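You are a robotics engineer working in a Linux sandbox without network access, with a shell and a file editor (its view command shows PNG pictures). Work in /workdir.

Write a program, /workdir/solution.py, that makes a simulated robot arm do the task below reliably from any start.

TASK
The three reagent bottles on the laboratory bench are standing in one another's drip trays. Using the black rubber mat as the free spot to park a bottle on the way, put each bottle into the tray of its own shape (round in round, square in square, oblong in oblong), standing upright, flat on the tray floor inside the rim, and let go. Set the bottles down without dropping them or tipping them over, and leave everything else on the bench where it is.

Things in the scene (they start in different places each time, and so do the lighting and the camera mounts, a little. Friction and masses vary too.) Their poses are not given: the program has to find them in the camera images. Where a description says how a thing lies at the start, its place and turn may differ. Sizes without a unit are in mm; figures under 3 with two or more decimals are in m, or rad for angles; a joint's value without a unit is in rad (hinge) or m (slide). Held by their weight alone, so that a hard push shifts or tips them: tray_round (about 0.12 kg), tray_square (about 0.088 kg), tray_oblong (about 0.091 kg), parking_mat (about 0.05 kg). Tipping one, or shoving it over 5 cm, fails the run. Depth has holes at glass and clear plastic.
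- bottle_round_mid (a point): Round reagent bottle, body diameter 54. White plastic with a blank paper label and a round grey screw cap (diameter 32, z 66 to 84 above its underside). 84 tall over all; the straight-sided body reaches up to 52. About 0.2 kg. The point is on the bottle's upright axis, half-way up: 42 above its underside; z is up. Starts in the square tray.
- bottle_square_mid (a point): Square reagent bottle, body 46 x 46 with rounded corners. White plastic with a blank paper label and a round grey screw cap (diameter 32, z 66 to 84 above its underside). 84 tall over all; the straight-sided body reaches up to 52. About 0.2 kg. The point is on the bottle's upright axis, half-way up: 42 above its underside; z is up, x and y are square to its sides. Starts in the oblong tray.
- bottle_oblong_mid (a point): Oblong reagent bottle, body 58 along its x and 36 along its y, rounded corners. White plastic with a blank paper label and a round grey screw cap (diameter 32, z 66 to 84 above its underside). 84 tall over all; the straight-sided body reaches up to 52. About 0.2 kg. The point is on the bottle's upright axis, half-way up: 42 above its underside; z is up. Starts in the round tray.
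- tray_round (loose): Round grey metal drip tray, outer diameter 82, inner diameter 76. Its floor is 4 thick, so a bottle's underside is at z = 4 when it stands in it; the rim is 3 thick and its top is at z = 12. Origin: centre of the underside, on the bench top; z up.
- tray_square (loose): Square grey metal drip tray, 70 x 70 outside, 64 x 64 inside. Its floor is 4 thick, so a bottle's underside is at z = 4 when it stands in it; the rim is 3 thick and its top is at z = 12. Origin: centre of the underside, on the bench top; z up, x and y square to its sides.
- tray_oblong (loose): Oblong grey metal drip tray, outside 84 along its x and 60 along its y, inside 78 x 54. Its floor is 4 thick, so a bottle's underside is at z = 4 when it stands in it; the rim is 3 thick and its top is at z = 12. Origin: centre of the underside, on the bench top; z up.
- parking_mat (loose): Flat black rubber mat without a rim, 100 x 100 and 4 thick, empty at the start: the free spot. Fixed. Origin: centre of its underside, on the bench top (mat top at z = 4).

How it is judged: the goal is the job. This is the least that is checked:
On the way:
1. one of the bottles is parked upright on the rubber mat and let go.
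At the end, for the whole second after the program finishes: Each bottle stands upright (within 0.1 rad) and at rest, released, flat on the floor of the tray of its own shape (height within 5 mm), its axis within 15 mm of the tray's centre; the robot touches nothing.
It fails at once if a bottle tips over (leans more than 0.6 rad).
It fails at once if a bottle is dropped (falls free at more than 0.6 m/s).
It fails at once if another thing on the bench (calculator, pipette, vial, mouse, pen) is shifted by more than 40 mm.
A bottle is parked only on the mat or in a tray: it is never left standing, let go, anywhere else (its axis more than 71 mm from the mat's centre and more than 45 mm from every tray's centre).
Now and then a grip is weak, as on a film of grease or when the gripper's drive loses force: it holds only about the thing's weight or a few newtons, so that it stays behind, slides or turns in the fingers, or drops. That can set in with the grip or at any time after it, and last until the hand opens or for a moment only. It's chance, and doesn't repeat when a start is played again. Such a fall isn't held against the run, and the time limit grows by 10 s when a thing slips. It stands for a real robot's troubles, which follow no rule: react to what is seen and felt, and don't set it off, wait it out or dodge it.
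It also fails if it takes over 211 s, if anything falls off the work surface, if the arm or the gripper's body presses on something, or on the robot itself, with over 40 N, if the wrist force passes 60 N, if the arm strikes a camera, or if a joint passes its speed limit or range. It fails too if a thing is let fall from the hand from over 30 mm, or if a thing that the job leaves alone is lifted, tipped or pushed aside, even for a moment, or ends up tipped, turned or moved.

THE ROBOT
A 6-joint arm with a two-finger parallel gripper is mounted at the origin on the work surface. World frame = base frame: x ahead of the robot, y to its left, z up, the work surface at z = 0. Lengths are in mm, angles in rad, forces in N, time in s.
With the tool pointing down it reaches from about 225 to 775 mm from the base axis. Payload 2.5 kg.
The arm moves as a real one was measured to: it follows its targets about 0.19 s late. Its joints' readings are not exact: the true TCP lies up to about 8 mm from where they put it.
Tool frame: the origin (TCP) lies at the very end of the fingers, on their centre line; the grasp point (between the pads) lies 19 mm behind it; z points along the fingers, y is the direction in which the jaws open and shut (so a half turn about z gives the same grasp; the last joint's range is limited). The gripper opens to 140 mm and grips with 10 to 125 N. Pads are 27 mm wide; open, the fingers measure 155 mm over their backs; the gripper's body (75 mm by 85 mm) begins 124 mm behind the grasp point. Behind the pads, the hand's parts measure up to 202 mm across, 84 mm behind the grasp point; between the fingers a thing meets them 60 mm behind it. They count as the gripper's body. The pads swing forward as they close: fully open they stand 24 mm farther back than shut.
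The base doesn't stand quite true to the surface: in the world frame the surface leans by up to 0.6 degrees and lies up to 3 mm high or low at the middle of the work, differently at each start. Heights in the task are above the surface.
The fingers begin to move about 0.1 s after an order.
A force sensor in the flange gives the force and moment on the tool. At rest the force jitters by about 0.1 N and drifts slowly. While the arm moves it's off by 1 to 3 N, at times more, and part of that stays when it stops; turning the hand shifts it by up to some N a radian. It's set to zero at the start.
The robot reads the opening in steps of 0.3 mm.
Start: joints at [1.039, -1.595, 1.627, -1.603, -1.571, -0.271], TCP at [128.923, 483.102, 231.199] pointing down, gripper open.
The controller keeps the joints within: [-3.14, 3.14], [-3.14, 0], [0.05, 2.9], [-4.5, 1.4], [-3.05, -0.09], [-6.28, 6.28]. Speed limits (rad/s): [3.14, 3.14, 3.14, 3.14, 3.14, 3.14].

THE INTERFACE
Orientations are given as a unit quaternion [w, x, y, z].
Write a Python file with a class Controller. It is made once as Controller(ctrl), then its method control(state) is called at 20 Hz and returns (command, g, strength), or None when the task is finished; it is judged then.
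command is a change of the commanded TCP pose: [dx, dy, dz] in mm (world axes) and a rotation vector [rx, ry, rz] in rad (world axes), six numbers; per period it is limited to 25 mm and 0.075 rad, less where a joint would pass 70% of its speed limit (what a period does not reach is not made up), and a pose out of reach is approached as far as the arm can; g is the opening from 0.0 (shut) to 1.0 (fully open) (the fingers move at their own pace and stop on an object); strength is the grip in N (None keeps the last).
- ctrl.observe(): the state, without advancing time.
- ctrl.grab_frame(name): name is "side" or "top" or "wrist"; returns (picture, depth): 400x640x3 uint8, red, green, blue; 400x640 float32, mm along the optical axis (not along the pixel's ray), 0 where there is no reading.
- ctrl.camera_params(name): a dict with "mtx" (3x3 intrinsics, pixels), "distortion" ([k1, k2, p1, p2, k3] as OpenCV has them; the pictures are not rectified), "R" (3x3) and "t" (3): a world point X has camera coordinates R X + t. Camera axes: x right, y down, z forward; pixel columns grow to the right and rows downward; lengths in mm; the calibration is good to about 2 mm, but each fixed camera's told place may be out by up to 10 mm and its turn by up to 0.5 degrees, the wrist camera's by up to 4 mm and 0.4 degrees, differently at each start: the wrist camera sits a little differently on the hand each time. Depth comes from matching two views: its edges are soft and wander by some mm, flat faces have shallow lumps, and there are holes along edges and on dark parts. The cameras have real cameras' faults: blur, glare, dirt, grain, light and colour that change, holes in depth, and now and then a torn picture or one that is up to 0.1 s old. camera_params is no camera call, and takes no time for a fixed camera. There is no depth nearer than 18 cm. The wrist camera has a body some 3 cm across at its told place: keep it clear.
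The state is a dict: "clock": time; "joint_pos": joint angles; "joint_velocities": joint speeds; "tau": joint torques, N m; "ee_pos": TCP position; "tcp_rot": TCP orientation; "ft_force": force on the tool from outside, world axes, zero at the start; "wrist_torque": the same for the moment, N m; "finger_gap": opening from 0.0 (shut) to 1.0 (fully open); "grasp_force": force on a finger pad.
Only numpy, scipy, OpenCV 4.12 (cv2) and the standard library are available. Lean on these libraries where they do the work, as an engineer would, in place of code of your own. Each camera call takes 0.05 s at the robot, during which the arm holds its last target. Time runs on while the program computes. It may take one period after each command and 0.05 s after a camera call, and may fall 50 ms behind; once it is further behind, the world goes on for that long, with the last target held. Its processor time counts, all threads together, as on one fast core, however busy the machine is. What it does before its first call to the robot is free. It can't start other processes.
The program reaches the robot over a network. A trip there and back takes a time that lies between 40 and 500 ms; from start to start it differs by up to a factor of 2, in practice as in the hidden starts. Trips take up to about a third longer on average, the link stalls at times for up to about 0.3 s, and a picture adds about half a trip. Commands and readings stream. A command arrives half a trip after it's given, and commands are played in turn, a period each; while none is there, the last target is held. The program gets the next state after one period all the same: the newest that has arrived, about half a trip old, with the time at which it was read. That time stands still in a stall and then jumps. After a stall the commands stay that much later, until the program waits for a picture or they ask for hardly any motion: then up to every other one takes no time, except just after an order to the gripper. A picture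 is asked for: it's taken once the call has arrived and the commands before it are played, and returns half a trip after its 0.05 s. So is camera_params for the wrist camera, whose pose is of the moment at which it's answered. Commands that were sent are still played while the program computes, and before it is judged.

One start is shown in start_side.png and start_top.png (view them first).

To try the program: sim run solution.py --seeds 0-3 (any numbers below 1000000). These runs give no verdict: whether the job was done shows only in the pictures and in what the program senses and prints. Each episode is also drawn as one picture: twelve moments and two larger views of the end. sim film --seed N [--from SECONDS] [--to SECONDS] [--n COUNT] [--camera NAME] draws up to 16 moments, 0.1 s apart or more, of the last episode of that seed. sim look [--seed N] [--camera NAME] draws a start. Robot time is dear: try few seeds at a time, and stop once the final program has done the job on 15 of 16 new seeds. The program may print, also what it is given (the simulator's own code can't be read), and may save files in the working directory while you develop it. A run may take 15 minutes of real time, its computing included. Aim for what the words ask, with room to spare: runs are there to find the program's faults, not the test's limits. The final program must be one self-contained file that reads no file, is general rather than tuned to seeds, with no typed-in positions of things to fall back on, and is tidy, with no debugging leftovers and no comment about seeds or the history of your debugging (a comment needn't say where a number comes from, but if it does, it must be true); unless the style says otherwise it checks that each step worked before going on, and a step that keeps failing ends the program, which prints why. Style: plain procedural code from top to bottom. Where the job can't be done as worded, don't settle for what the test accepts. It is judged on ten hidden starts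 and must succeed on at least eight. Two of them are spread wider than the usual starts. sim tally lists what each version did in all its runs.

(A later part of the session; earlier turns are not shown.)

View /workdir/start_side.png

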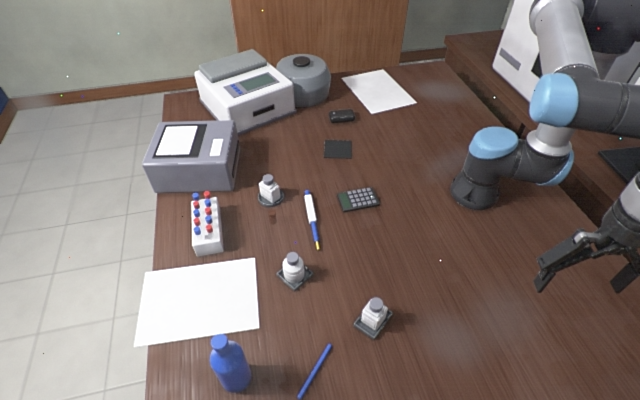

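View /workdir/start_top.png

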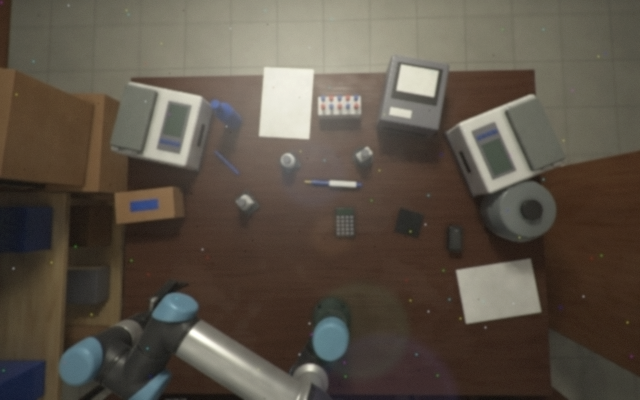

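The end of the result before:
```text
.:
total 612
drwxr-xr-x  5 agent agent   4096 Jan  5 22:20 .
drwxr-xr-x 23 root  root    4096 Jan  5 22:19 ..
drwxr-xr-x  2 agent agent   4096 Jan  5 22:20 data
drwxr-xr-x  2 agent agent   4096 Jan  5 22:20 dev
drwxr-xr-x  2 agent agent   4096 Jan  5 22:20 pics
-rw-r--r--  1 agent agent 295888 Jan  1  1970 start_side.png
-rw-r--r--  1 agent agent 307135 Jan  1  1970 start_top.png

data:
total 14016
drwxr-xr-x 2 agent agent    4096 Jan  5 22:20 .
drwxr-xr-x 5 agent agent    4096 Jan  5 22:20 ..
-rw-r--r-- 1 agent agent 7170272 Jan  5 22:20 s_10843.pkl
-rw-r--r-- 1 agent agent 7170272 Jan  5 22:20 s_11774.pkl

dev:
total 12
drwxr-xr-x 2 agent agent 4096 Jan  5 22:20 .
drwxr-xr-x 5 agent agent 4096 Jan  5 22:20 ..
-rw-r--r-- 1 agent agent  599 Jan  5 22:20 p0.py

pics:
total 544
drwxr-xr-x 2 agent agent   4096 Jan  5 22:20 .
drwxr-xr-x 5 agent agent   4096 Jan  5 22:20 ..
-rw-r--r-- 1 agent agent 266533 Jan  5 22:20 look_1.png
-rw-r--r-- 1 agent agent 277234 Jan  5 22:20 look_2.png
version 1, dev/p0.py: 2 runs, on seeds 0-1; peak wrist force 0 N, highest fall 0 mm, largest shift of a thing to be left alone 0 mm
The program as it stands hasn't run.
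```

```bash
cd /workdir; cat > dev/u.py <<'E'
import numpy as np, cv2, pickle, glob
np.set_printoptions(precision=3,suppress=True,linewidth=150)
def cloud(depth,p):
    v,u=np.mgrid[:400,:640]
    n=cv2.undistortPoints(np.stack([u,v],-1).reshape(-1,1,2).astype(np.float32),p['mtx'],p['distortion']).reshape(400,640,2)
    c=np.dstack([n,np.ones((400,640))])*depth[...,None]
    return (c-p['t'])@p['R']
def hm(depth,p,lo=-10,hi=100):
    P=cloud(depth,p)
    im=cv2.applyColorMap(np.clip((P[...,2]-lo)/(hi-lo)*255,0,255).astype(np.uint8),cv2.COLORMAP_TURBO); im[depth==0]=0
    return im
E
cat > dev/v0.py <<'E'
from u import *
for i,f in enumerate(sorted(glob.glob('data/s_*.pkl'))):
    d=pickle.load(open(f,'rb'))
    rows=[]
    for n in ['top','side','wrist']:
        (im,dep),p=d[n]
        a,b=im[...,::-1],hm(dep,p)
        if n=='top': a,b=[cv2.resize(x[90:290,170:490],None,fx=2,fy=2,interpolation=cv2.INTER_NEAREST) for x in (a,b)]
        if n=='wrist': b=hm(dep,p,-15,15)
        rows.append(np.hstack([a,b]))
    cv2.imwrite('pics/v%d.png'%i,np.vstack(rows))
E
python3 dev/v0.py
```

View /workdir/pics/v0.png

View /workdir/pics/v1.png

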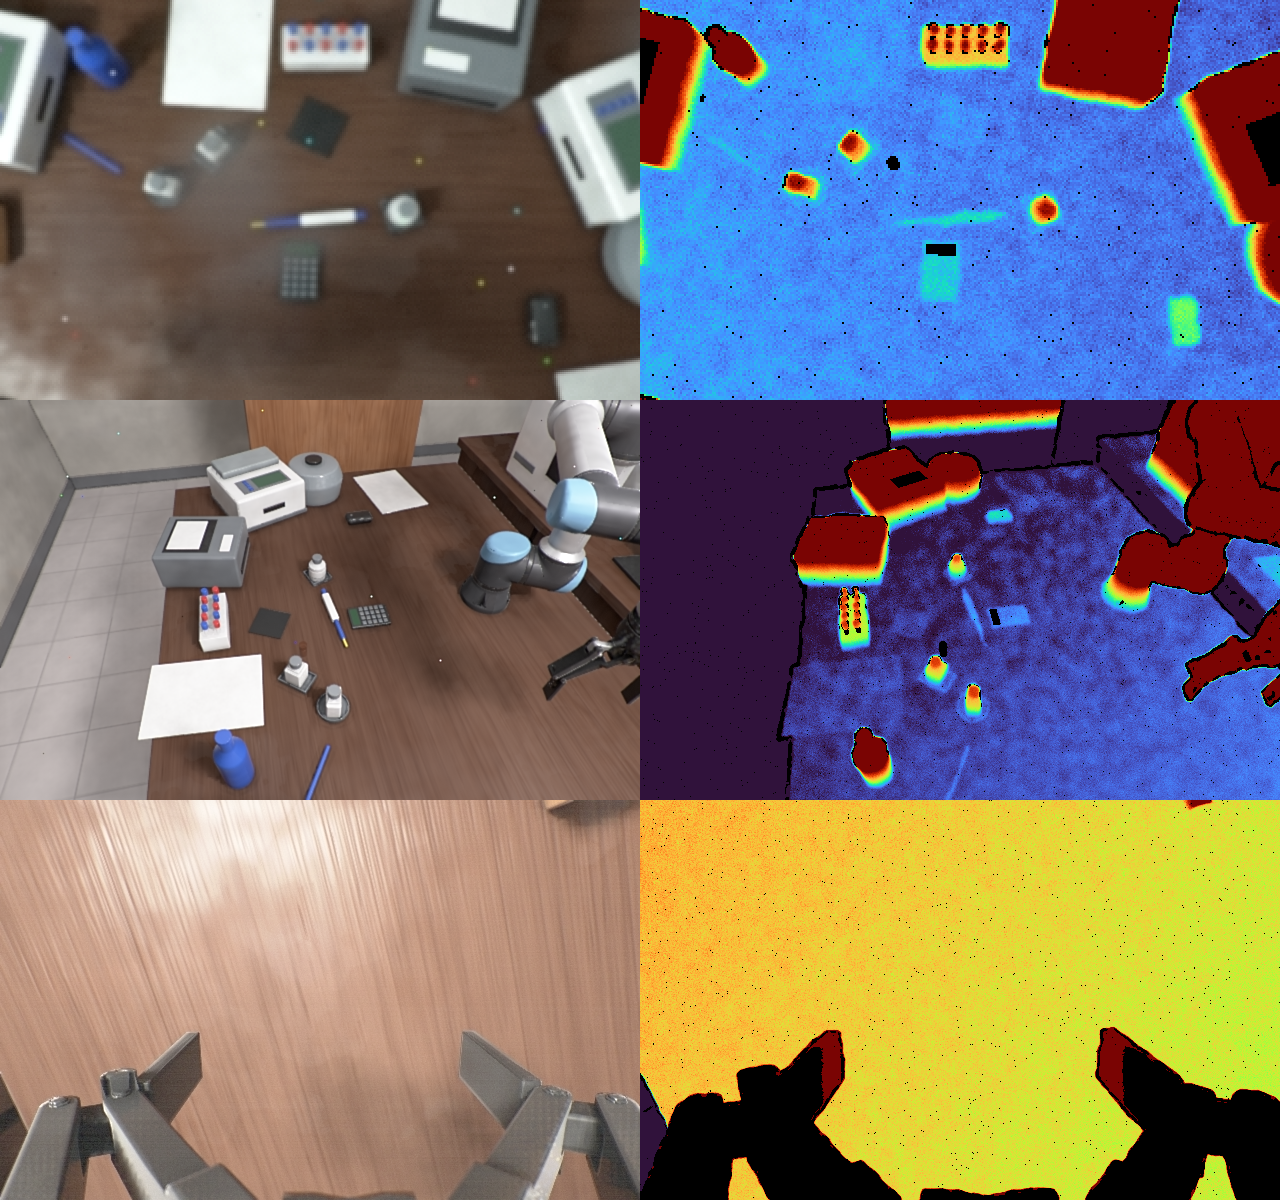

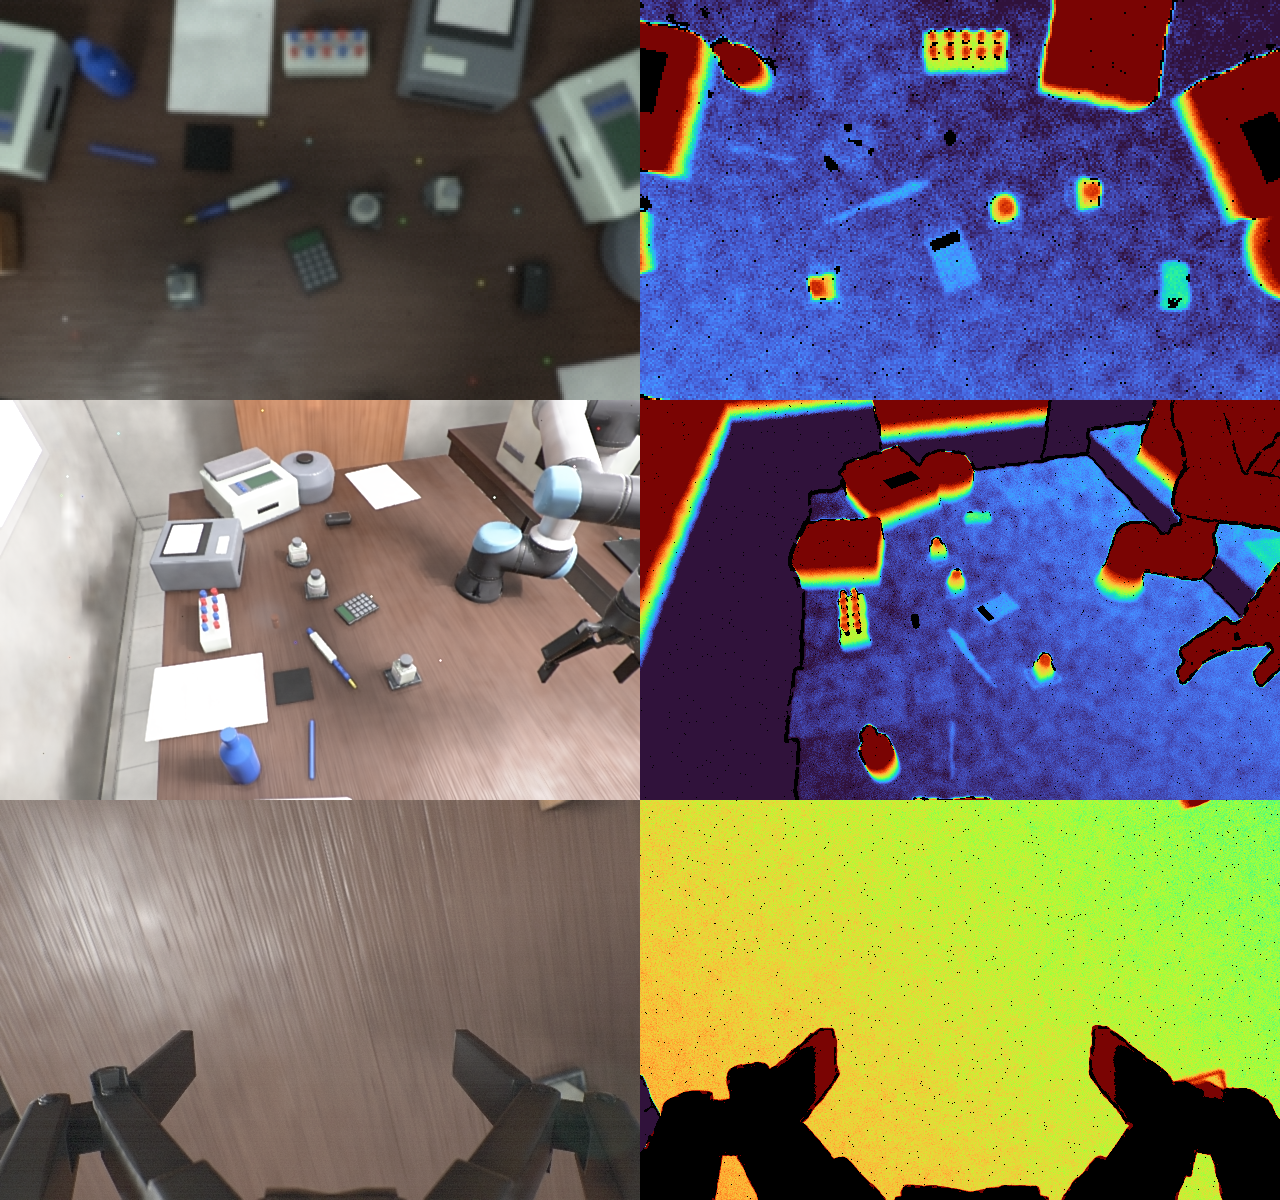

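```bash
cd /workdir; cat > dev/p1.py <<'E'
import numpy as np, pickle, cv2
from scipy import ndimage
from scipy.spatial.transform import Rotation as Ro
np.set_printoptions(precision=3,suppress=True,linewidth=150)
def cloud(depth,p):
    v,u=np.mgrid[:400,:640]
    n=cv2.undistortPoints(np.stack([u,v],-1).reshape(-1,1,2).astype(np.float32),p['mtx'],p['distortion']).reshape(400,640,2)
    c=np.dstack([n,np.ones((400,640))])*depth[...,None]
    return (c-p['t'])@p['R']
class Controller:
    def __init__(s,c): s.c=c; s.g=s.run(); s.log=[]; s.fr=[]; s.open=1.0
    def control(s,st):
        s.st=st
        r=next(s.g,None)
        s.log.append((st,r,s.p.copy()))
        if r is None: pickle.dump((s.fr,s.log),open('/workdir/data/p1_%d.pkl'%s.id,'wb'))
        return r
    def shot(s,n,tag):
        im,d=s.c.grab_frame(n); p=s.c.camera_params(n); s.fr.append((n,tag,im,d,p,s.c.observe())); return im,d,p
    def wait(s,t):
        for i in range(int(t*20)): yield np.zeros(6),s.open,40
    def move(s,q,v=250):
        q=np.array(q,float); a=s.p.copy()
        T=max(np.linalg.norm((q-a)[:3])/v,abs(q[3]-a[3])/0.85,0.6); n=int(T*20)+1
        for i in range(1,n+1):
            b=a+(q-a)*(1-np.cos(np.pi*i/n))/2; d=b-s.p; s.p=b
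            yield np.r_[d[:3],0,0,d[3]],s.open,40
    def run(s):
        R=Ro.from_quat(s.st['tcp_rot'],scalar_first=True).as_matrix()
        s.p=np.r_[s.st['ee_pos'],np.arctan2(R[1,0],R[0,0])]
        im,d,p=s.shot('top','survey'); s.shot('side','survey'); s.shot('wrist','start'); s.id=int(abs(p['t'][0])*1000)
        P=cloud(d,p); r=np.hypot(P[...,0],P[...,1])
        m=(d>0)&(abs(P[...,2])<25)&(r<750)&(P[...,0]>150)
        A=np.c_[P[m][:,:2],np.ones(m.sum())]; c=np.linalg.lstsq(A,P[m][:,2],rcond=None)[0]
        h=P[...,2]-P[...,:2]@c[:2]-c[2]
        L,n=ndimage.label((h>40)&(d>0)); B=[]
        for i in range(1,n+1):
            k=L==i
            if 60<k.sum()<400 and 75<np.percentile(h[k],95)<100:
                q=P[k&(h>75)].mean(0)
                if 200<np.hypot(*q[:2])<760 and q[0]>150: B.append(q)
        B.sort(key=lambda q:-q[1]); print(B)
        for i,b in enumerate(B):
            yield from s.move([b[0],b[1],125,1.3 if i==0 else 0]); yield from s.wait(.6)
            s.shot('wrist','b%d'%i); s.shot('wrist','b%d'%i)
            print(s.p,s.c.observe()['ee_pos'])
            if i==0:
                for y in (-.27,-1.84):
                    yield from s.move([b[0],b[1],125,y]); yield from s.wait(.6); s.shot('wrist','b%d'%i)
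        for g in (.6,.3,0):
            s.open=g; yield from s.wait(1.5); s.shot('wrist','g')
E
sim run dev/p1.py --seeds 0-2; cat > dev/v1.py <<'E'
from u import *
for i,f in enumerate(sorted(glob.glob('data/p1_*.pkl'))):
    fr,log=pickle.load(open(f,'rb'))
    rows=[]
    for k in (3,7,9):
        n,tag,im,dep,p,st=fr[k]
        rows.append(np.hstack([cv2.resize(x[110:290,230:410],None,fx=2.5,fy=2.5,interpolation=cv2.INTER_NEAREST) for x in (im[...,::-1],hm(dep,p),hm(dep,p,-8,22))]))
    cv2.imwrite('pics/v%d.png'%i,np.vstack(rows))
    if i==0: cv2.imwrite('pics/w.png',np.vstack([np.hstack([fr[k][2][...,::-1],hm(fr[k][3],fr[k][4],-10,200)]) for k in (7,11,13)]))
E
python3 dev/v1.py
```

View /workdir/pics/v0.png

View /workdir/pics/v1.png

View /workdir/pics/w.png

```text
seed 0: ran (27.35 s, 0.07 s of it while the program computed)
  peaks (forces smoothed over 0.04 s; joint_speed as a share of its limit): {'wrist_N': 1.0, 'joint_speed': 0.45}
  printed:
    [array([567.055, 283.609,  94.299]), array([640.78 , 182.972,  93.953]), array([ 510.466, -189.85 ,   92.034])]
    [567.055 283.609 125.      1.3  ] [567.053 283.61  124.996]
    [640.78  182.972 125.      0.   ] [640.779 182.973 124.999]
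    [ 510.466 -189.85   125.       0.   ] [ 510.463 -189.849  124.998]
seed 1: ran (27.97 s, 0.07 s of it while the program computed)
  peaks (forces smoothed over 0.04 s; joint_speed as a share of its limit): {'wrist_N': 1.6, 'joint_speed': 0.6}
  printed:
    [array([357.177, 267.865,  84.597]), array([504.989, -96.533,  81.777]), array([ 531.784, -265.505,   80.443])]
    [357.177 267.865 125.      1.3  ] [357.177 267.868 125.003]
    [504.989 -96.533 125.      0.   ] [504.986 -96.532 124.999]
    [ 531.784 -265.505  125.       0.   ] [ 531.782 -265.507  124.998]
seed 2: ran (28.5 s, 0.12 s of it while the program computed)
  peaks (forces smoothed over 0.04 s; joint_speed as a share of its limit): {'wrist_N': 1.4, 'joint_speed': 0.48}
  printed:
    [array([473.031, 394.028,  97.93 ]), array([518.004, 210.091,  96.694]), array([ 603.751, -181.673,   94.379])]
    [473.031 394.028 125.      1.3  ] [473.033 394.026 125.001]
    [518.004 210.091 125.      0.   ] [518.007 210.092 125.002]
    [ 603.751 -181.673  125.       0.   ] [ 603.752 -181.67   124.993]
seed 0 drawn, picture: /workdir/pics/film_5_0.png
seed 1 drawn, picture: /workdir/pics/film_5_1.png
seed 2 drawn, picture: /workdir/pics/film_5_2.png
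3 run
```

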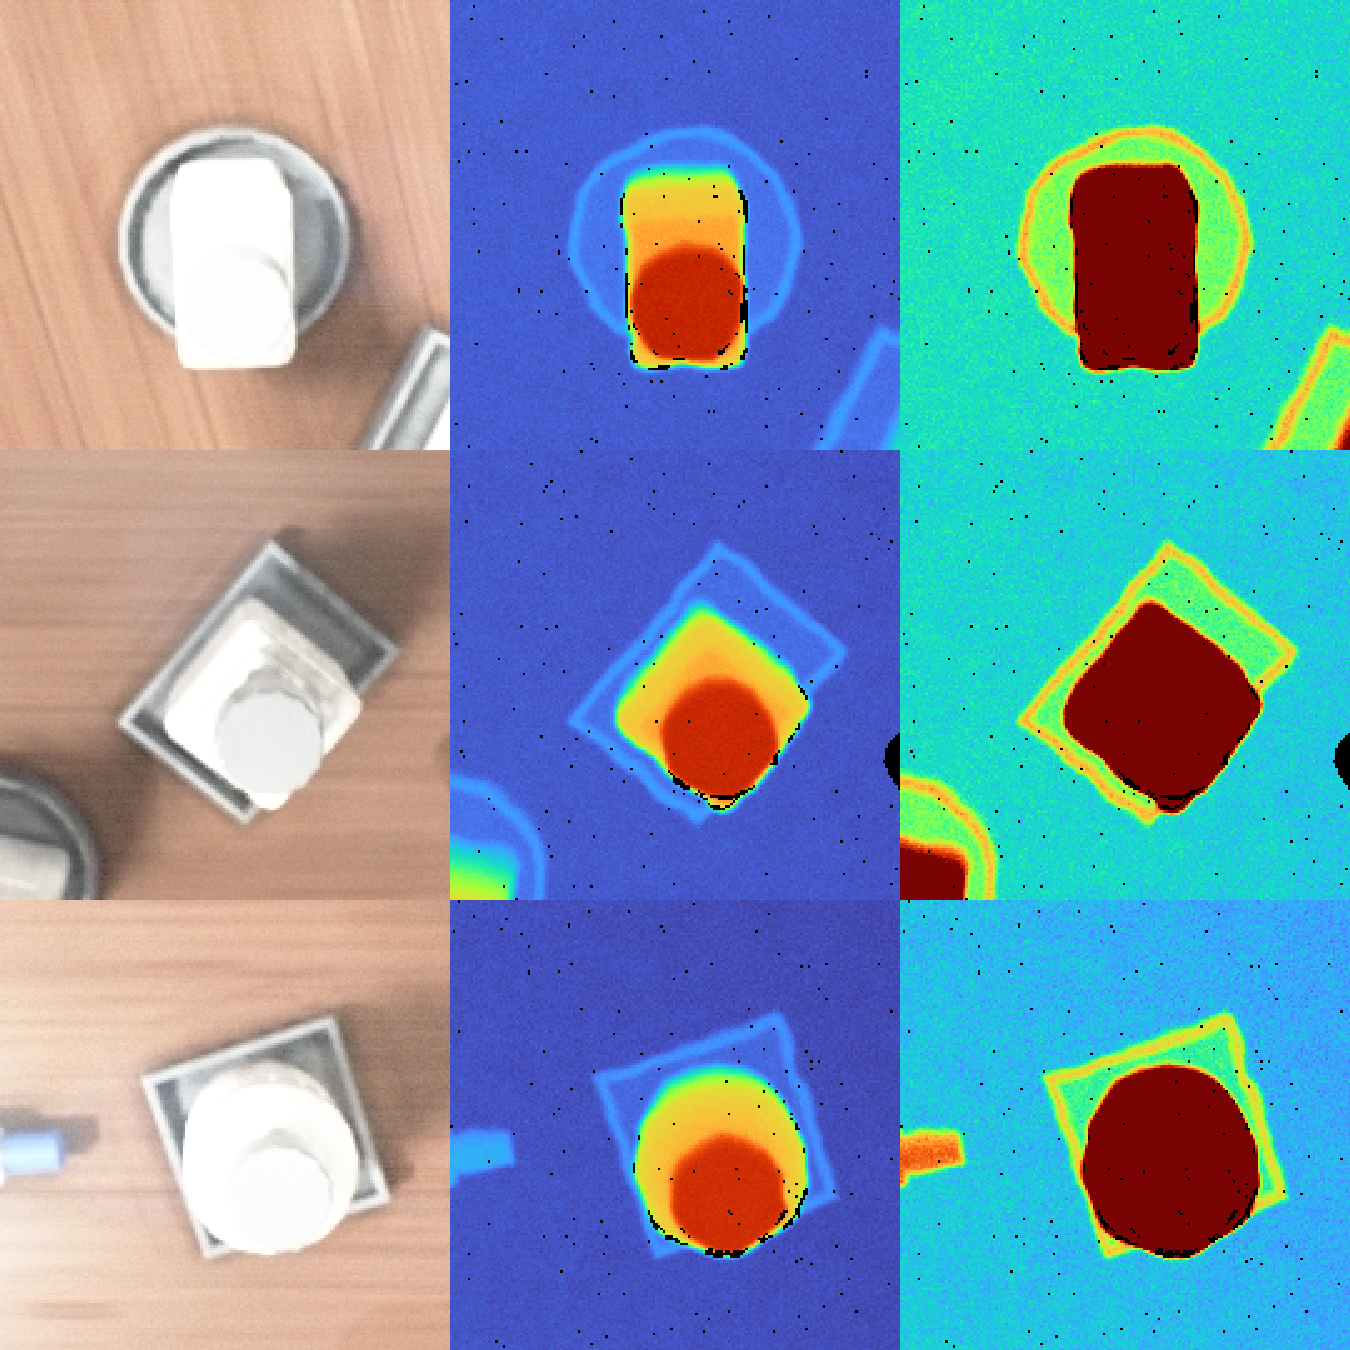

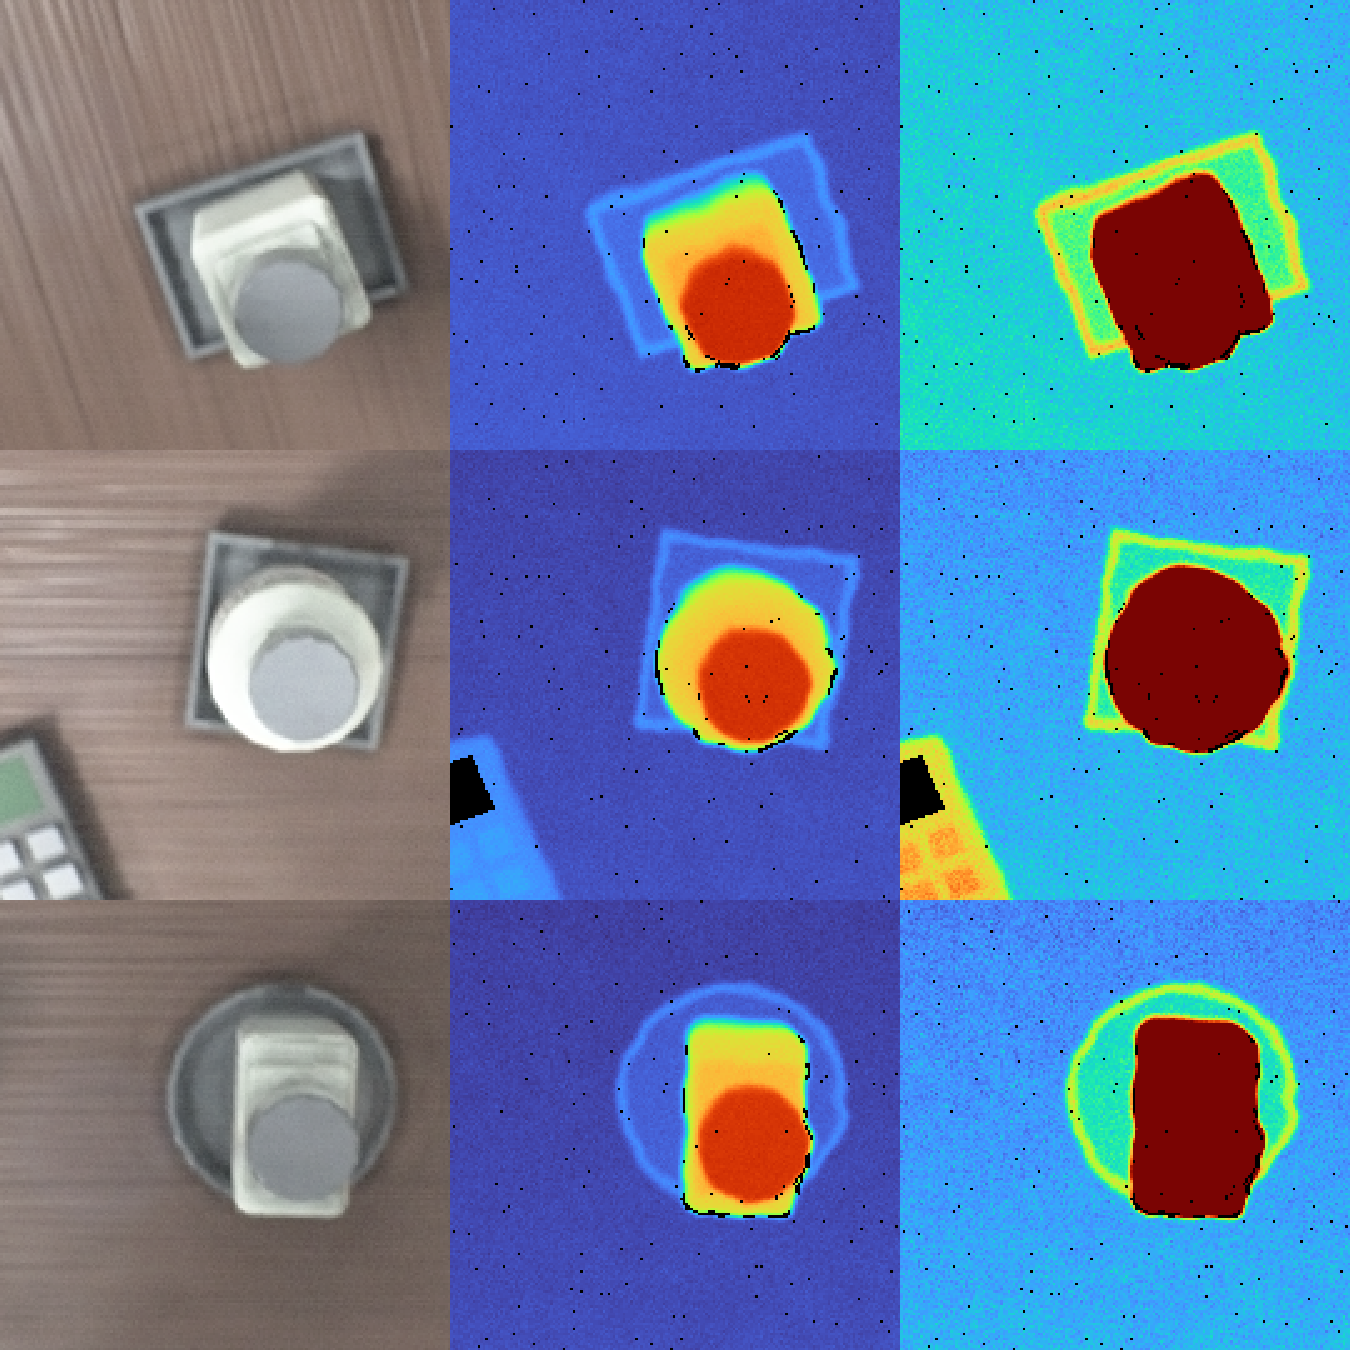

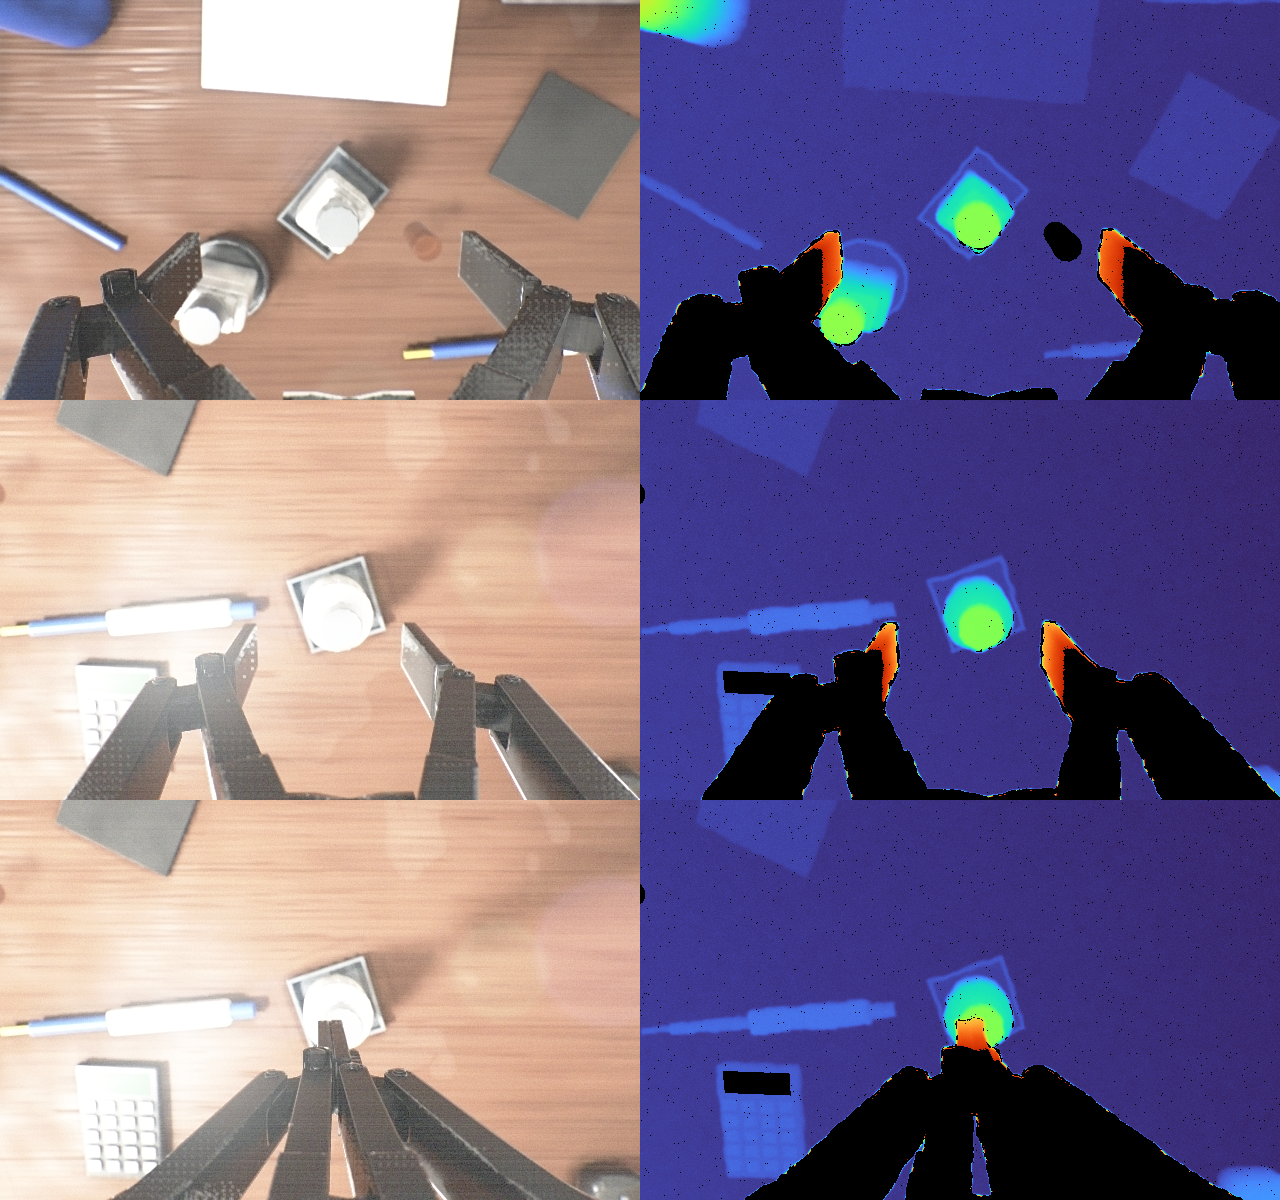

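```bash
cd /workdir; cat > dev/v2.py <<'E'
from u import *
from scipy.spatial.transform import Rotation as Ro
for i,f in enumerate(sorted(glob.glob('data/p1_*.pkl'))):
    fr,log=pickle.load(open(f,'rb')); print(f)
    C=[]
    for k,(n,tag,im,dep,p,st) in enumerate(fr):
        if n!='wrist': continue
        R=Ro.from_quat(st['tcp_rot'],scalar_first=True).as_matrix()
        P=cloud(dep,p)[dep>0]; T=(P-st['ee_pos'])@R
        if k==2 and i==0: print('cam in tool',(-p['R'].T@p['t']-st['ee_pos'])@R, p['R']@R)
        s=''
        for sg in (-1,1):
            F=T[(abs(T[:,0])<25)&(sg*T[:,1]>0)&(abs(T[:,1])<100)&(T[:,2]<8)&(T[:,2]>-60)]
            zt=np.percentile(F[:,2],97); G=F[(F[:,2]<zt-4)&(abs(F[:,0])<8)]
            s+=' | x %.1f %.1f y %.1f z %.1f'%(*np.percentile(F[:,0],[2,90]),np.median(G[:,1]) if len(G) else 0,zt)
        m=(abs(P[:,2])<15)&(np.linalg.norm(P[:,:2]-st['ee_pos'][:2],axis=1)<150)
        Q=P[m]; A=np.c_[Q[:,:2]-st['ee_pos'][:2],np.ones(len(Q))]; w=np.ones(len(Q),bool)
        for t in (4,2,1.5,1.5): c=np.linalg.lstsq(A[w],Q[w,2],rcond=None)[0]; w=abs(A@c-Q[:,2])<t
        h=P[:,2]-c[2]; near=np.linalg.norm(P[:,:2]-st['ee_pos'][:2],axis=1)<50
        cap=P[near&(h>83)&(h<95)]
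        print(tag,'gap %.1f'%(st['finger_gap']*140),s,'plane',c,'sd %.2f'%np.std((A@c-Q[:,2])[w]),'cap',(cap.mean(0)-[0,0,c[2]]).round(1) if len(cap) else '',len(cap))
        if k in(4,5,6): C.append((R,cap.mean(0)))
        if k in (3,7,9) and i==0:
            print(np.histogram(h[near]-4,np.arange(44,90,1))[0])
            for lo,hi in ((50,54),(55,58),(58,62),(62,68),(82,86)):
                q=P[near&(h-4>lo)&(h-4<hi)][:,:2].astype(np.float32); print(lo,hi,cv2.minAreaRect(q)[1])
    A=np.vstack([np.c_[np.eye(2),R[:2,:2]] for R,c in C]); b=np.concatenate([c[:2] for R,c in C]); x=np.linalg.lstsq(A,b,rcond=None)[0]
    print('handeye',x,(A@x-b))
for st,r,p in log[:60:2]+log[-95:-30:2]: print(st['clock'],p,st['ee_pos'],st['ft_force'],round(st['finger_gap']*140,1),r and r[1],st['grasp_force'])
E
python3 dev/v2.py
```

```text
data/p1_10843.pkl
cam in tool [  71.611   -4.823 -222.534] [[-0.     1.    -0.   ]
 [-0.976 -0.001 -0.217]
 [-0.217  0.     0.976]]
start gap 140.1  | x -18.6 10.0 y -68.4 z -16.6 | x -18.1 10.3 y 71.5 z -16.2 plane [-0.003  0.003  3.522] sd 0.70 cap  0
b0 gap 140.1  | x -18.2 10.4 y -68.4 z -18.7 | x -18.9 10.3 y 71.6 z -19.9 plane [-0.005  0.003  1.441] sd 0.67 cap [564.1 275.4  87.6] 1497
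[ 19  19  22  22  23  23  27  45  66  70 122 190 133  76  46  61 102 156 152  53  31  19  22  19  14  15  19  19  23  16  17  20  23  22  31  34  29
  48 190 589 532  73   2   0   0]
50 54 (57.87376403808594, 35.27272033691406)
55 58 (55.48525619506836, 33.770904541015625)
58 62 (46.38339614868164, 33.30768966674805)
62 68 (42.804603576660156, 32.902198791503906)
82 86 (29.800222396850586, 28.306041717529297)
b0 gap 140.1  | x -20.9 10.0 y -68.6 z -13.8 | x -19.5 10.3 y 71.4 z -15.3 plane [-0.005  0.003  1.457] sd 0.66 cap [563.8 275.6  87.7] 1499
b0 gap 140.1  | x -19.0 9.9 y -68.3 z -9.8 | x -18.5 10.2 y 71.5 z -17.0 plane [0.    0.007 1.449] sd 0.66 cap [560.9 277.1  87.6] 1489
b0 gap 140.1  | x -18.3 10.1 y -68.5 z -15.5 | x -18.3 10.3 y 71.8 z -17.3 plane [0.005 0.002 1.445] sd 0.66 cap [562.6 279.5  87.6] 1474
b1 gap 140.1  | x -19.6 9.9 y -68.4 z -11.2 | x -18.3 10.3 y 71.5 z -17.1 plane [0.007 0.007 1.082] sd 0.79 cap [636.2 175.   87.2] 1476
[ 25  22  29  32  25  37  41  51  88 151 241 214 123  71  75  80 101 107  50  31  25  17  28  14  19  13  21  16  15  25  31  18  18  22  29  34  39
  87 333 689 284  10   0   0   0]
50 54 (47.62129592895508, 45.16178894042969)
55 58 (44.381160736083984, 40.84425735473633)
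58 62 (39.41025161743164, 37.286590576171875)
62 68 (35.75584411621094, 36.03206253051758)
82 86 (28.76677703857422, 29.0947322845459)
b1 gap 140.1  | x -18.1 10.1 y -68.3 z -18.9 | x -18.8 10.2 y 71.6 z -16.7 plane [0.007 0.007 1.089] sd 0.79 cap [636.  175.3  87.2] 1469
b2 gap 140.1  | x -18.3 9.8 y -68.6 z -13.5 | x -20.3 10.1 y 71.8 z -14.6 plane [-0.004  0.009 -0.644] sd 0.66 cap [ 503.7 -200.3   87.5] 1462
[ 27  16  25  31  26  19  43  54  73 110 150 233 196 202 185 161 107  68  51  20  26  23  34  12  17  16  16  21  15  23  21  20  22  28  29  31  38
  63 219 633 431  47   0   0   0]
50 54 (51.631568908691406, 51.22339630126953)
55 58 (46.43434143066406, 48.7683219909668)
58 62 (41.53934860229492, 43.957340240478516)
62 68 (36.76157760620117, 36.58905029296875)
82 86 (28.658063888549805, 29.557615280151367)
b2 gap 140.1  | x -18.9 10.2 y -68.5 z -16.0 | x -19.3 10.3 y 71.5 z -16.2 plane [-0.004  0.009 -0.649] sd 0.67 cap [ 503.7 -200.4   87.4] 1473
g gap 83.8  | x -19.1 10.0 y -40.6 z -3.3 | x -18.5 10.5 y 43.6 z -5.2 plane [-0.004  0.009 -0.647] sd 0.66 cap [ 503.8 -200.2   87.4] 1449
g gap 41.9  | x -19.4 10.4 y -19.8 z 1.2 | x -19.2 10.8 y 22.7 z -1.3 plane [-0.004  0.009 -0.63 ] sd 0.67 cap [ 503.7 -200.3   87.5] 1469
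g gap 0.0  | x -11.9 10.6 y -12.3 z -2.5 | x -11.0 11.0 y 12.8 z -0.7 plane [-0.004  0.009 -0.639] sd 0.67 cap [ 507.6 -205.    87.5] 702
handeye [563.137 277.569  -1.803   1.098] [-0.127 -0.04   0.166 -0.087 -0.04   0.127]
data/p1_11774.pkl
start gap 140.1  | x -18.7 11.0 y -72.0 z -13.0 | x -18.3 11.2 y 67.7 z -16.0 plane [-0.008 -0.004  2.054] sd 0.71 cap  0
b0 gap 140.1  | x -19.4 10.9 y -72.1 z -14.9 | x -17.9 11.1 y 67.5 z -18.2 plane [-0.01  -0.005  0.11 ] sd 0.66 cap [367.4 254.3  87.3] 1423
b0 gap 140.1  | x -19.1 11.2 y -72.1 z -20.2 | x -18.5 10.9 y 67.8 z -16.5 plane [-0.01  -0.005  0.116] sd 0.66 cap [367.1 254.1  87.3] 1412
b0 gap 140.1  | x -18.4 10.7 y -72.3 z -15.1 | x -19.2 11.1 y 67.6 z -12.1 plane [-0.01  -0.002  0.156] sd 0.67 cap [369.6 257.1  87.3] 1465
b0 gap 140.1  | x -18.3 11.0 y -72.1 z -10.8 | x -18.0 11.2 y 67.6 z -15.1 plane [-0.007 -0.003  0.179] sd 0.66 cap [372.4 255.1  87.2] 1481
b1 gap 140.1  | x -18.4 10.8 y -71.9 z -19.6 | x -18.9 11.2 y 67.6 z -20.2 plane [-0.012 -0.002 -1.378] sd 0.67 cap [ 515.2 -114.    87.2] 1411
b1 gap 140.1  | x -19.1 11.0 y -72.0 z -18.5 | x -18.4 11.1 y 67.7 z -14.8 plane [-0.012 -0.002 -1.369] sd 0.67 cap [ 515.1 -113.8   87.2] 1437
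b2 gap 140.1  | x -20.4 10.9 y -72.1 z -10.4 | x -19.3 11.1 y 67.7 z -18.3 plane [-0.012 -0.001 -1.991] sd 0.66 cap [ 539.3 -282.9   87.3] 1459
b2 gap 140.1  | x -19.1 11.1 y -72.0 z -13.1 | x -19.4 11.0 y 67.7 z -17.5 plane [-0.012 -0.001 -2.   ] sd 0.67 cap [ 539.2 -282.6   87.4] 1436
g gap 83.8  | x -18.7 11.1 y -44.2 z -3.7 | x -17.0 11.1 y 39.7 z -5.1 plane [-0.012 -0.001 -2.004] sd 0.67 cap [ 539.2 -282.5   87.4] 1431
g gap 41.9  | x -18.0 11.5 y -22.6 z -1.6 | x -18.2 11.5 y 18.5 z 1.9 plane [-0.013 -0.001 -1.985] sd 0.67 cap [ 539.6 -282.    87.5] 1377
g gap 0.0  | x -15.3 11.6 y -17.4 z -0.6 | x -9.2 11.6 y 9.2 z 1.4 plane [-0.012 -0.001 -2.003] sd 0.67 cap [ 539.5 -282.7   87.4] 1397
handeye [369.823 254.571  -1.084  -2.411] [ 0.089  0.04  -0.129  0.049  0.04  -0.089]
data/p1_22156.pkl
start gap 140.1  | x -19.0 9.3 y -69.1 z -17.4 | x -18.3 9.4 y 71.3 z -15.4 plane [ 0.007  0.004 -0.975] sd 0.71 cap  0
b0 gap 140.1  | x -19.6 9.2 y -69.0 z -13.3 | x -18.9 9.3 y 71.3 z -15.2 plane [ 0.006  0.003 -1.882] sd 0.66 cap [472.4 390.1  87.6] 1458
b0 gap 140.1  | x -19.3 9.3 y -69.0 z -7.3 | x -20.1 9.2 y 71.1 z -16.0 plane [ 0.006  0.003 -1.877] sd 0.67 cap [472.5 390.3  87.4] 1480
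b0 gap 140.1  | x -19.2 9.6 y -69.0 z -14.4 | x -19.4 9.4 y 71.3 z -15.8 plane [ 0.002  0.001 -1.874] sd 0.66 cap [468.8 391.7  87.5] 1459
b0 gap 140.1  | x -19.3 9.5 y -68.9 z -14.7 | x -18.1 9.4 y 71.3 z -16.5 plane [-0.001  0.005 -1.897] sd 0.66 cap [470.3 395.3  87.6] 1439
b1 gap 140.1  | x -17.5 9.2 y -69.1 z -13.2 | x -19.4 9.2 y 71.5 z -13.8 plane [ 0.001  0.001 -2.763] sd 0.67 cap [512.5 203.3  87.5] 1399
b1 gap 140.1  | x -20.0 9.4 y -68.9 z -16.8 | x -18.9 9.2 y 71.3 z -14.6 plane [ 0.002  0.001 -2.75 ] sd 0.67 cap [512.7 203.3  87.5] 1410
b2 gap 140.1  | x -19.2 9.5 y -69.0 z -13.8 | x -18.2 9.4 y 71.4 z -17.6 plane [-0.     0.001 -5.7  ] sd 0.67 cap [ 594.8 -192.4   87.4] 1399
b2 gap 140.1  | x -19.2 9.3 y -68.9 z -14.0 | x -19.4 9.2 y 71.3 z -13.6 plane [-0.     0.001 -5.708] sd 0.67 cap [ 594.8 -192.4   87.4] 1375
g gap 83.8  | x -18.2 9.8 y -40.8 z -4.9 | x -17.7 9.9 y 43.6 z -2.8 plane [-0.     0.001 -5.707] sd 0.67 cap [ 594.7 -192.2   87.4] 1384
g gap 41.9  | x -18.6 10.2 y -19.8 z 0.0 | x -19.0 9.8 y 22.2 z 0.6 plane [-0.     0.001 -5.707] sd 0.67 cap [ 594.5 -192.    87.5] 1408
g gap 0.0  | x -19.0 10.5 y -13.3 z 0.5 | x -13.4 10.3 y 12.4 z 0.4 plane [-0.     0.001 -5.705] sd 0.67 cap [ 599.  -197.2   87.6] 636
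handeye [471.359 392.796  -2.161   1.737] [-0.044 -0.004  0.048 -0.04  -0.004  0.044]
0.0 [129.861 482.859 230.908   1.31 ] [128.919 483.103 231.199] [0. 0. 0.] 140.1 1.0 0.0
1.7083 [137.34  480.923 228.6     1.31 ] [128.925 483.101 231.199] [-0.332 -0.085 -0.004] 140.1 1.0 0.0
1.8333 [151.97  477.136 224.085   1.309] [128.925 483.101 231.199] [ 0.323 -0.275  0.029] 140.1 1.0 0.0
1.925 [173.112 471.663 217.56    1.309] [128.925 483.101 231.199] [-0.118 -0.001 -0.068] 140.1 1.0 0.0
2.0333 [199.843 464.744 209.31    1.308] [129.112 483.063 231.155] [-0.17  -0.121  0.032] 140.1 1.0 0.0
2.1417 [230.994 456.68  199.697   1.307] [131.828 482.402 230.354] [-1.086 -0.433  0.29 ] 140.1 1.0 0.0
2.2417 [265.203 447.825 189.139   1.306] [139.651 480.47  227.971] [-2.395  0.908  0.49 ] 140.1 1.0 0.0
2.3417 [300.975 438.565 178.099   1.305] [153.517 477.027 223.691] [-0.346 -0.298 -0.103] 140.1 1.0 0.0
2.4417 [336.748 429.305 167.059   1.304] [171.573 472.557 218.157] [-2.378 -0.451 -0.353] 140.1 1.0 0.0
2.5417 [370.957 420.45  156.502   1.303] [195.553 466.681 210.782] [-1.033 -0.316  0.532] 140.1 1.0 0.0
2.6167 [402.107 412.387 146.888   1.302] [216.974 461.404 204.234] [-0.856  0.223  0.598] 140.1 1.0 0.0
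2.7167 [428.838 405.467 138.639   1.301] [247.803 453.623 194.707] [-0.75   0.442 -0.841] 140.1 1.0 0.0
2.8167 [449.98  399.995 132.114   1.301] [280.88  445.271 184.579] [-2.56  -1.251 -1.487] 140.1 1.0 0.0
2.925 [464.61  396.207 127.599   1.3  ] [318.384 435.663 173.072] [-1.06   1.334 -0.717] 140.1 1.0 0.0
3.0417 [472.089 394.272 125.291   1.3  ] [358.082 425.296 160.849] [ 0.535 -1.23   0.824] 140.1 1.0 0.0
3.125 [473.031 394.028 125.      1.3  ] [384.582 418.254 152.658] [ 0.029 -0.682 -0.682] 140.1 1.0 0.0
3.2333 [473.031 394.028 125.      1.3  ] [415.157 410.004 143.143] [ 0.702 -2.863 -0.519] 140.1 1.0 0.0
3.3417 [473.031 394.028 125.      1.3  ] [439.898 403.226 135.38 ] [ 2.283 -0.984  0.875] 140.1 1.0 0.0
3.4417 [473.031 394.028 125.      1.3  ] [456.445 398.618 130.127] [ 0.022 -0.342  0.302] 140.1 1.0 0.0
3.5333 [473.031 394.028 125.      1.3  ] [465.704 395.994 127.155] [ 1.695 -0.595 -0.063] 140.1 1.0 0.0
3.6417 [473.031 394.028 125.      1.3  ] [470.573 394.631 125.651] [ 0.206 -0.728  0.783] 140.1 1.0 0.0
3.7167 [473.031 394.028 125.      1.297] [471.911 394.286 125.266] [-0.442 -0.93   0.051] 140.1 1.0 0.0
5.4167 [473.031 394.028 125.      1.275] [473.037 394.028 125.002] [-0.485 -0.219  0.925] 140.1 1.0 0.0
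5.525 [473.031 394.028 125.      1.23 ] [473.033 394.026 125.001] [-0.447 -0.341  0.844] 140.1 1.0 0.0
5.6083 [473.031 394.028 125.      1.165] [473.033 394.026 125.001] [-0.025 -0.512  0.801] 140.1 1.0 0.0
5.7167 [473.031 394.028 125.      1.082] [473.033 394.026 125.001] [-0.317 -0.352  0.984] 140.1 1.0 0.0
5.8083 [473.031 394.028 125.      0.982] [473.033 394.026 125.001] [-0.33  -0.233  1.011] 140.1 1.0 0.0
5.925 [473.031 394.028 125.      0.868] [473.033 394.026 125.001] [-1.433 -0.622  1.009] 140.1 1.0 0.0
6.0167 [473.031 394.028 125.      0.745] [473.033 394.026 125.001] [-0.485  0.007 -0.223] 140.1 1.0 0.0
6.125 [473.031 394.028 125.      0.615] [473.033 394.026 125.001] [-0.188 -0.565  0.384] 140.1 1.0 0.0
18.1833 [ 603.751 -181.673  125.       0.   ] [ 599.425 -160.009  125.01 ] [-0.407 -1.938  0.309] 140.1 1.0 0.0
18.3 [ 603.751 -181.673  125.       0.   ] [ 602.121 -173.558  125.014] [-1.64  -0.935  0.233] 140.1 1.0 0.0
18.4167 [ 603.751 -181.673  125.       0.   ] [ 603.217 -179.191  124.92 ] [-2.074 -1.262 -0.283] 140.1 0.6 0.0
20.1667 [ 603.751 -181.673  125.       0.   ] [ 603.752 -181.67   124.993] [-1.772 -0.75  -0.184] 140.1 0.6 0.0
20.2583 [ 603.751 -181.673  125.       0.   ] [ 603.752 -181.67   124.993] [-1.746 -0.709  0.039] 140.1 0.6 0.0
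20.375 [ 603.751 -181.673  125.       0.   ] [ 603.752 -181.67   124.993] [-1.565 -0.407 -0.646] 140.1 0.6 0.0
20.45 [ 603.751 -181.673  125.       0.   ] [ 603.756 -181.673  124.999] [-1.758 -0.31  -0.38 ] 140.1 0.6 0.0
20.5583 [ 603.751 -181.673  125.       0.   ] [ 603.76  -181.675  125.008] [-1.294 -0.342 -0.48 ] 130.0 0.6 0.0
20.675 [ 603.751 -181.673  125.       0.   ] [ 603.752 -181.67   124.993] [-1.677 -0.31  -0.789] 101.1 0.6 0.0
20.7417 [ 603.751 -181.673  125.       0.   ] [ 603.752 -181.67   124.993] [-1.848 -0.44  -0.325] 85.5 0.6 0.0
20.8667 [ 603.751 -181.673  125.       0.   ] [ 603.752 -181.67   124.993] [-1.56  -0.709 -0.316] 83.8 0.6 0.0
20.9583 [ 603.751 -181.673  125.       0.   ] [ 603.752 -181.67   124.993] [-1.446 -0.639 -0.229] 83.8 0.6 0.0
21.0333 [ 603.751 -181.673  125.       0.   ] [ 603.752 -181.67   124.993] [-1.555 -0.364 -0.641] 83.8 0.6 0.0
21.1667 [ 603.751 -181.673  125.       0.   ] [ 603.756 -181.673  124.999] [-1.608 -0.617 -0.045] 83.8 0.6 0.0
21.2667 [ 603.751 -181.673  125.       0.   ] [ 603.752 -181.67   124.993] [-1.66  -0.681 -0.318] 83.8 0.6 0.0
21.375 [ 603.751 -181.673  125.       0.   ] [ 603.752 -181.67   124.993] [-1.598 -0.034 -0.569] 83.8 0.6 0.0
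21.4667 [ 603.751 -181.673  125.       0.   ] [ 603.752 -181.67   124.993] [-1.76  -0.339 -0.509] 83.8 0.6 0.0
21.5583 [ 603.751 -181.673  125.       0.   ] [ 603.752 -181.67   124.993] [-1.863 -0.357 -0.444] 83.8 0.3 0.0
22.4167 [ 603.751 -181.673  125.       0.   ] [ 603.752 -181.67   124.993] [-1.361 -0.234 -0.362] 83.8 0.3 0.0
22.525 [ 603.751 -181.673  125.       0.   ] [ 603.752 -181.67   124.993] [-1.592 -0.667 -0.348] 83.8 0.3 0.0
22.625 [ 603.751 -181.673  125.       0.   ] [ 603.752 -181.67   124.993] [-1.508 -0.533 -0.507] 83.8 0.3 0.0
22.7 [ 603.751 -181.673  125.       0.   ] [ 603.756 -181.673  124.999] [-1.578 -0.558 -0.12 ] 83.8 0.3 0.0
22.8167 [ 603.751 -181.673  125.       0.   ] [ 603.752 -181.67   124.993] [-1.481 -0.545 -0.087] 57.5 0.3 0.0
22.925 [ 603.751 -181.673  125.       0.   ] [ 603.752 -181.67   124.993] [-1.581 -0.439 -0.623] 41.9 0.3 0.0
23.0083 [ 603.751 -181.673  125.       0.   ] [ 603.752 -181.67   124.993] [-1.644 -0.391 -0.447] 41.9 0.3 0.0
23.125 [ 603.751 -181.673  125.       0.   ] [ 603.756 -181.673  124.999] [-1.836 -0.399  0.179] 41.9 0.3 0.0
23.225 [ 603.751 -181.673  125.       0.   ] [ 603.752 -181.67   124.993] [-1.505 -0.342 -0.059] 41.9 0.3 0.0
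23.2833 [ 603.751 -181.673  125.       0.   ] [ 603.752 -181.67   124.993] [-1.82  -0.596  0.081] 41.9 0.3 0.0
23.4167 [ 603.751 -181.673  125.       0.   ] [ 603.752 -181.67   124.993] [-1.708 -0.352 -0.512] 41.9 0.3 0.0
23.5167 [ 603.751 -181.673  125.       0.   ] [ 603.752 -181.67   125.001] [-1.628 -0.507 -0.246] 41.9 0.3 0.0
23.625 [ 603.751 -181.673  125.       0.   ] [ 603.752 -181.67   124.993] [-1.579 -0.511 -0.42 ] 41.9 0.3 0.0
23.6667 [ 603.751 -181.673  125.       0.   ] [ 603.752 -181.67   124.993] [-1.862 -0.509 -0.213] 41.9 0.3 0.0
23.7917 [ 603.751 -181.673  125.       0.   ] [ 603.752 -181.67   124.993] [-1.723 -0.198 -0.048] 41.9 0 0.0
```

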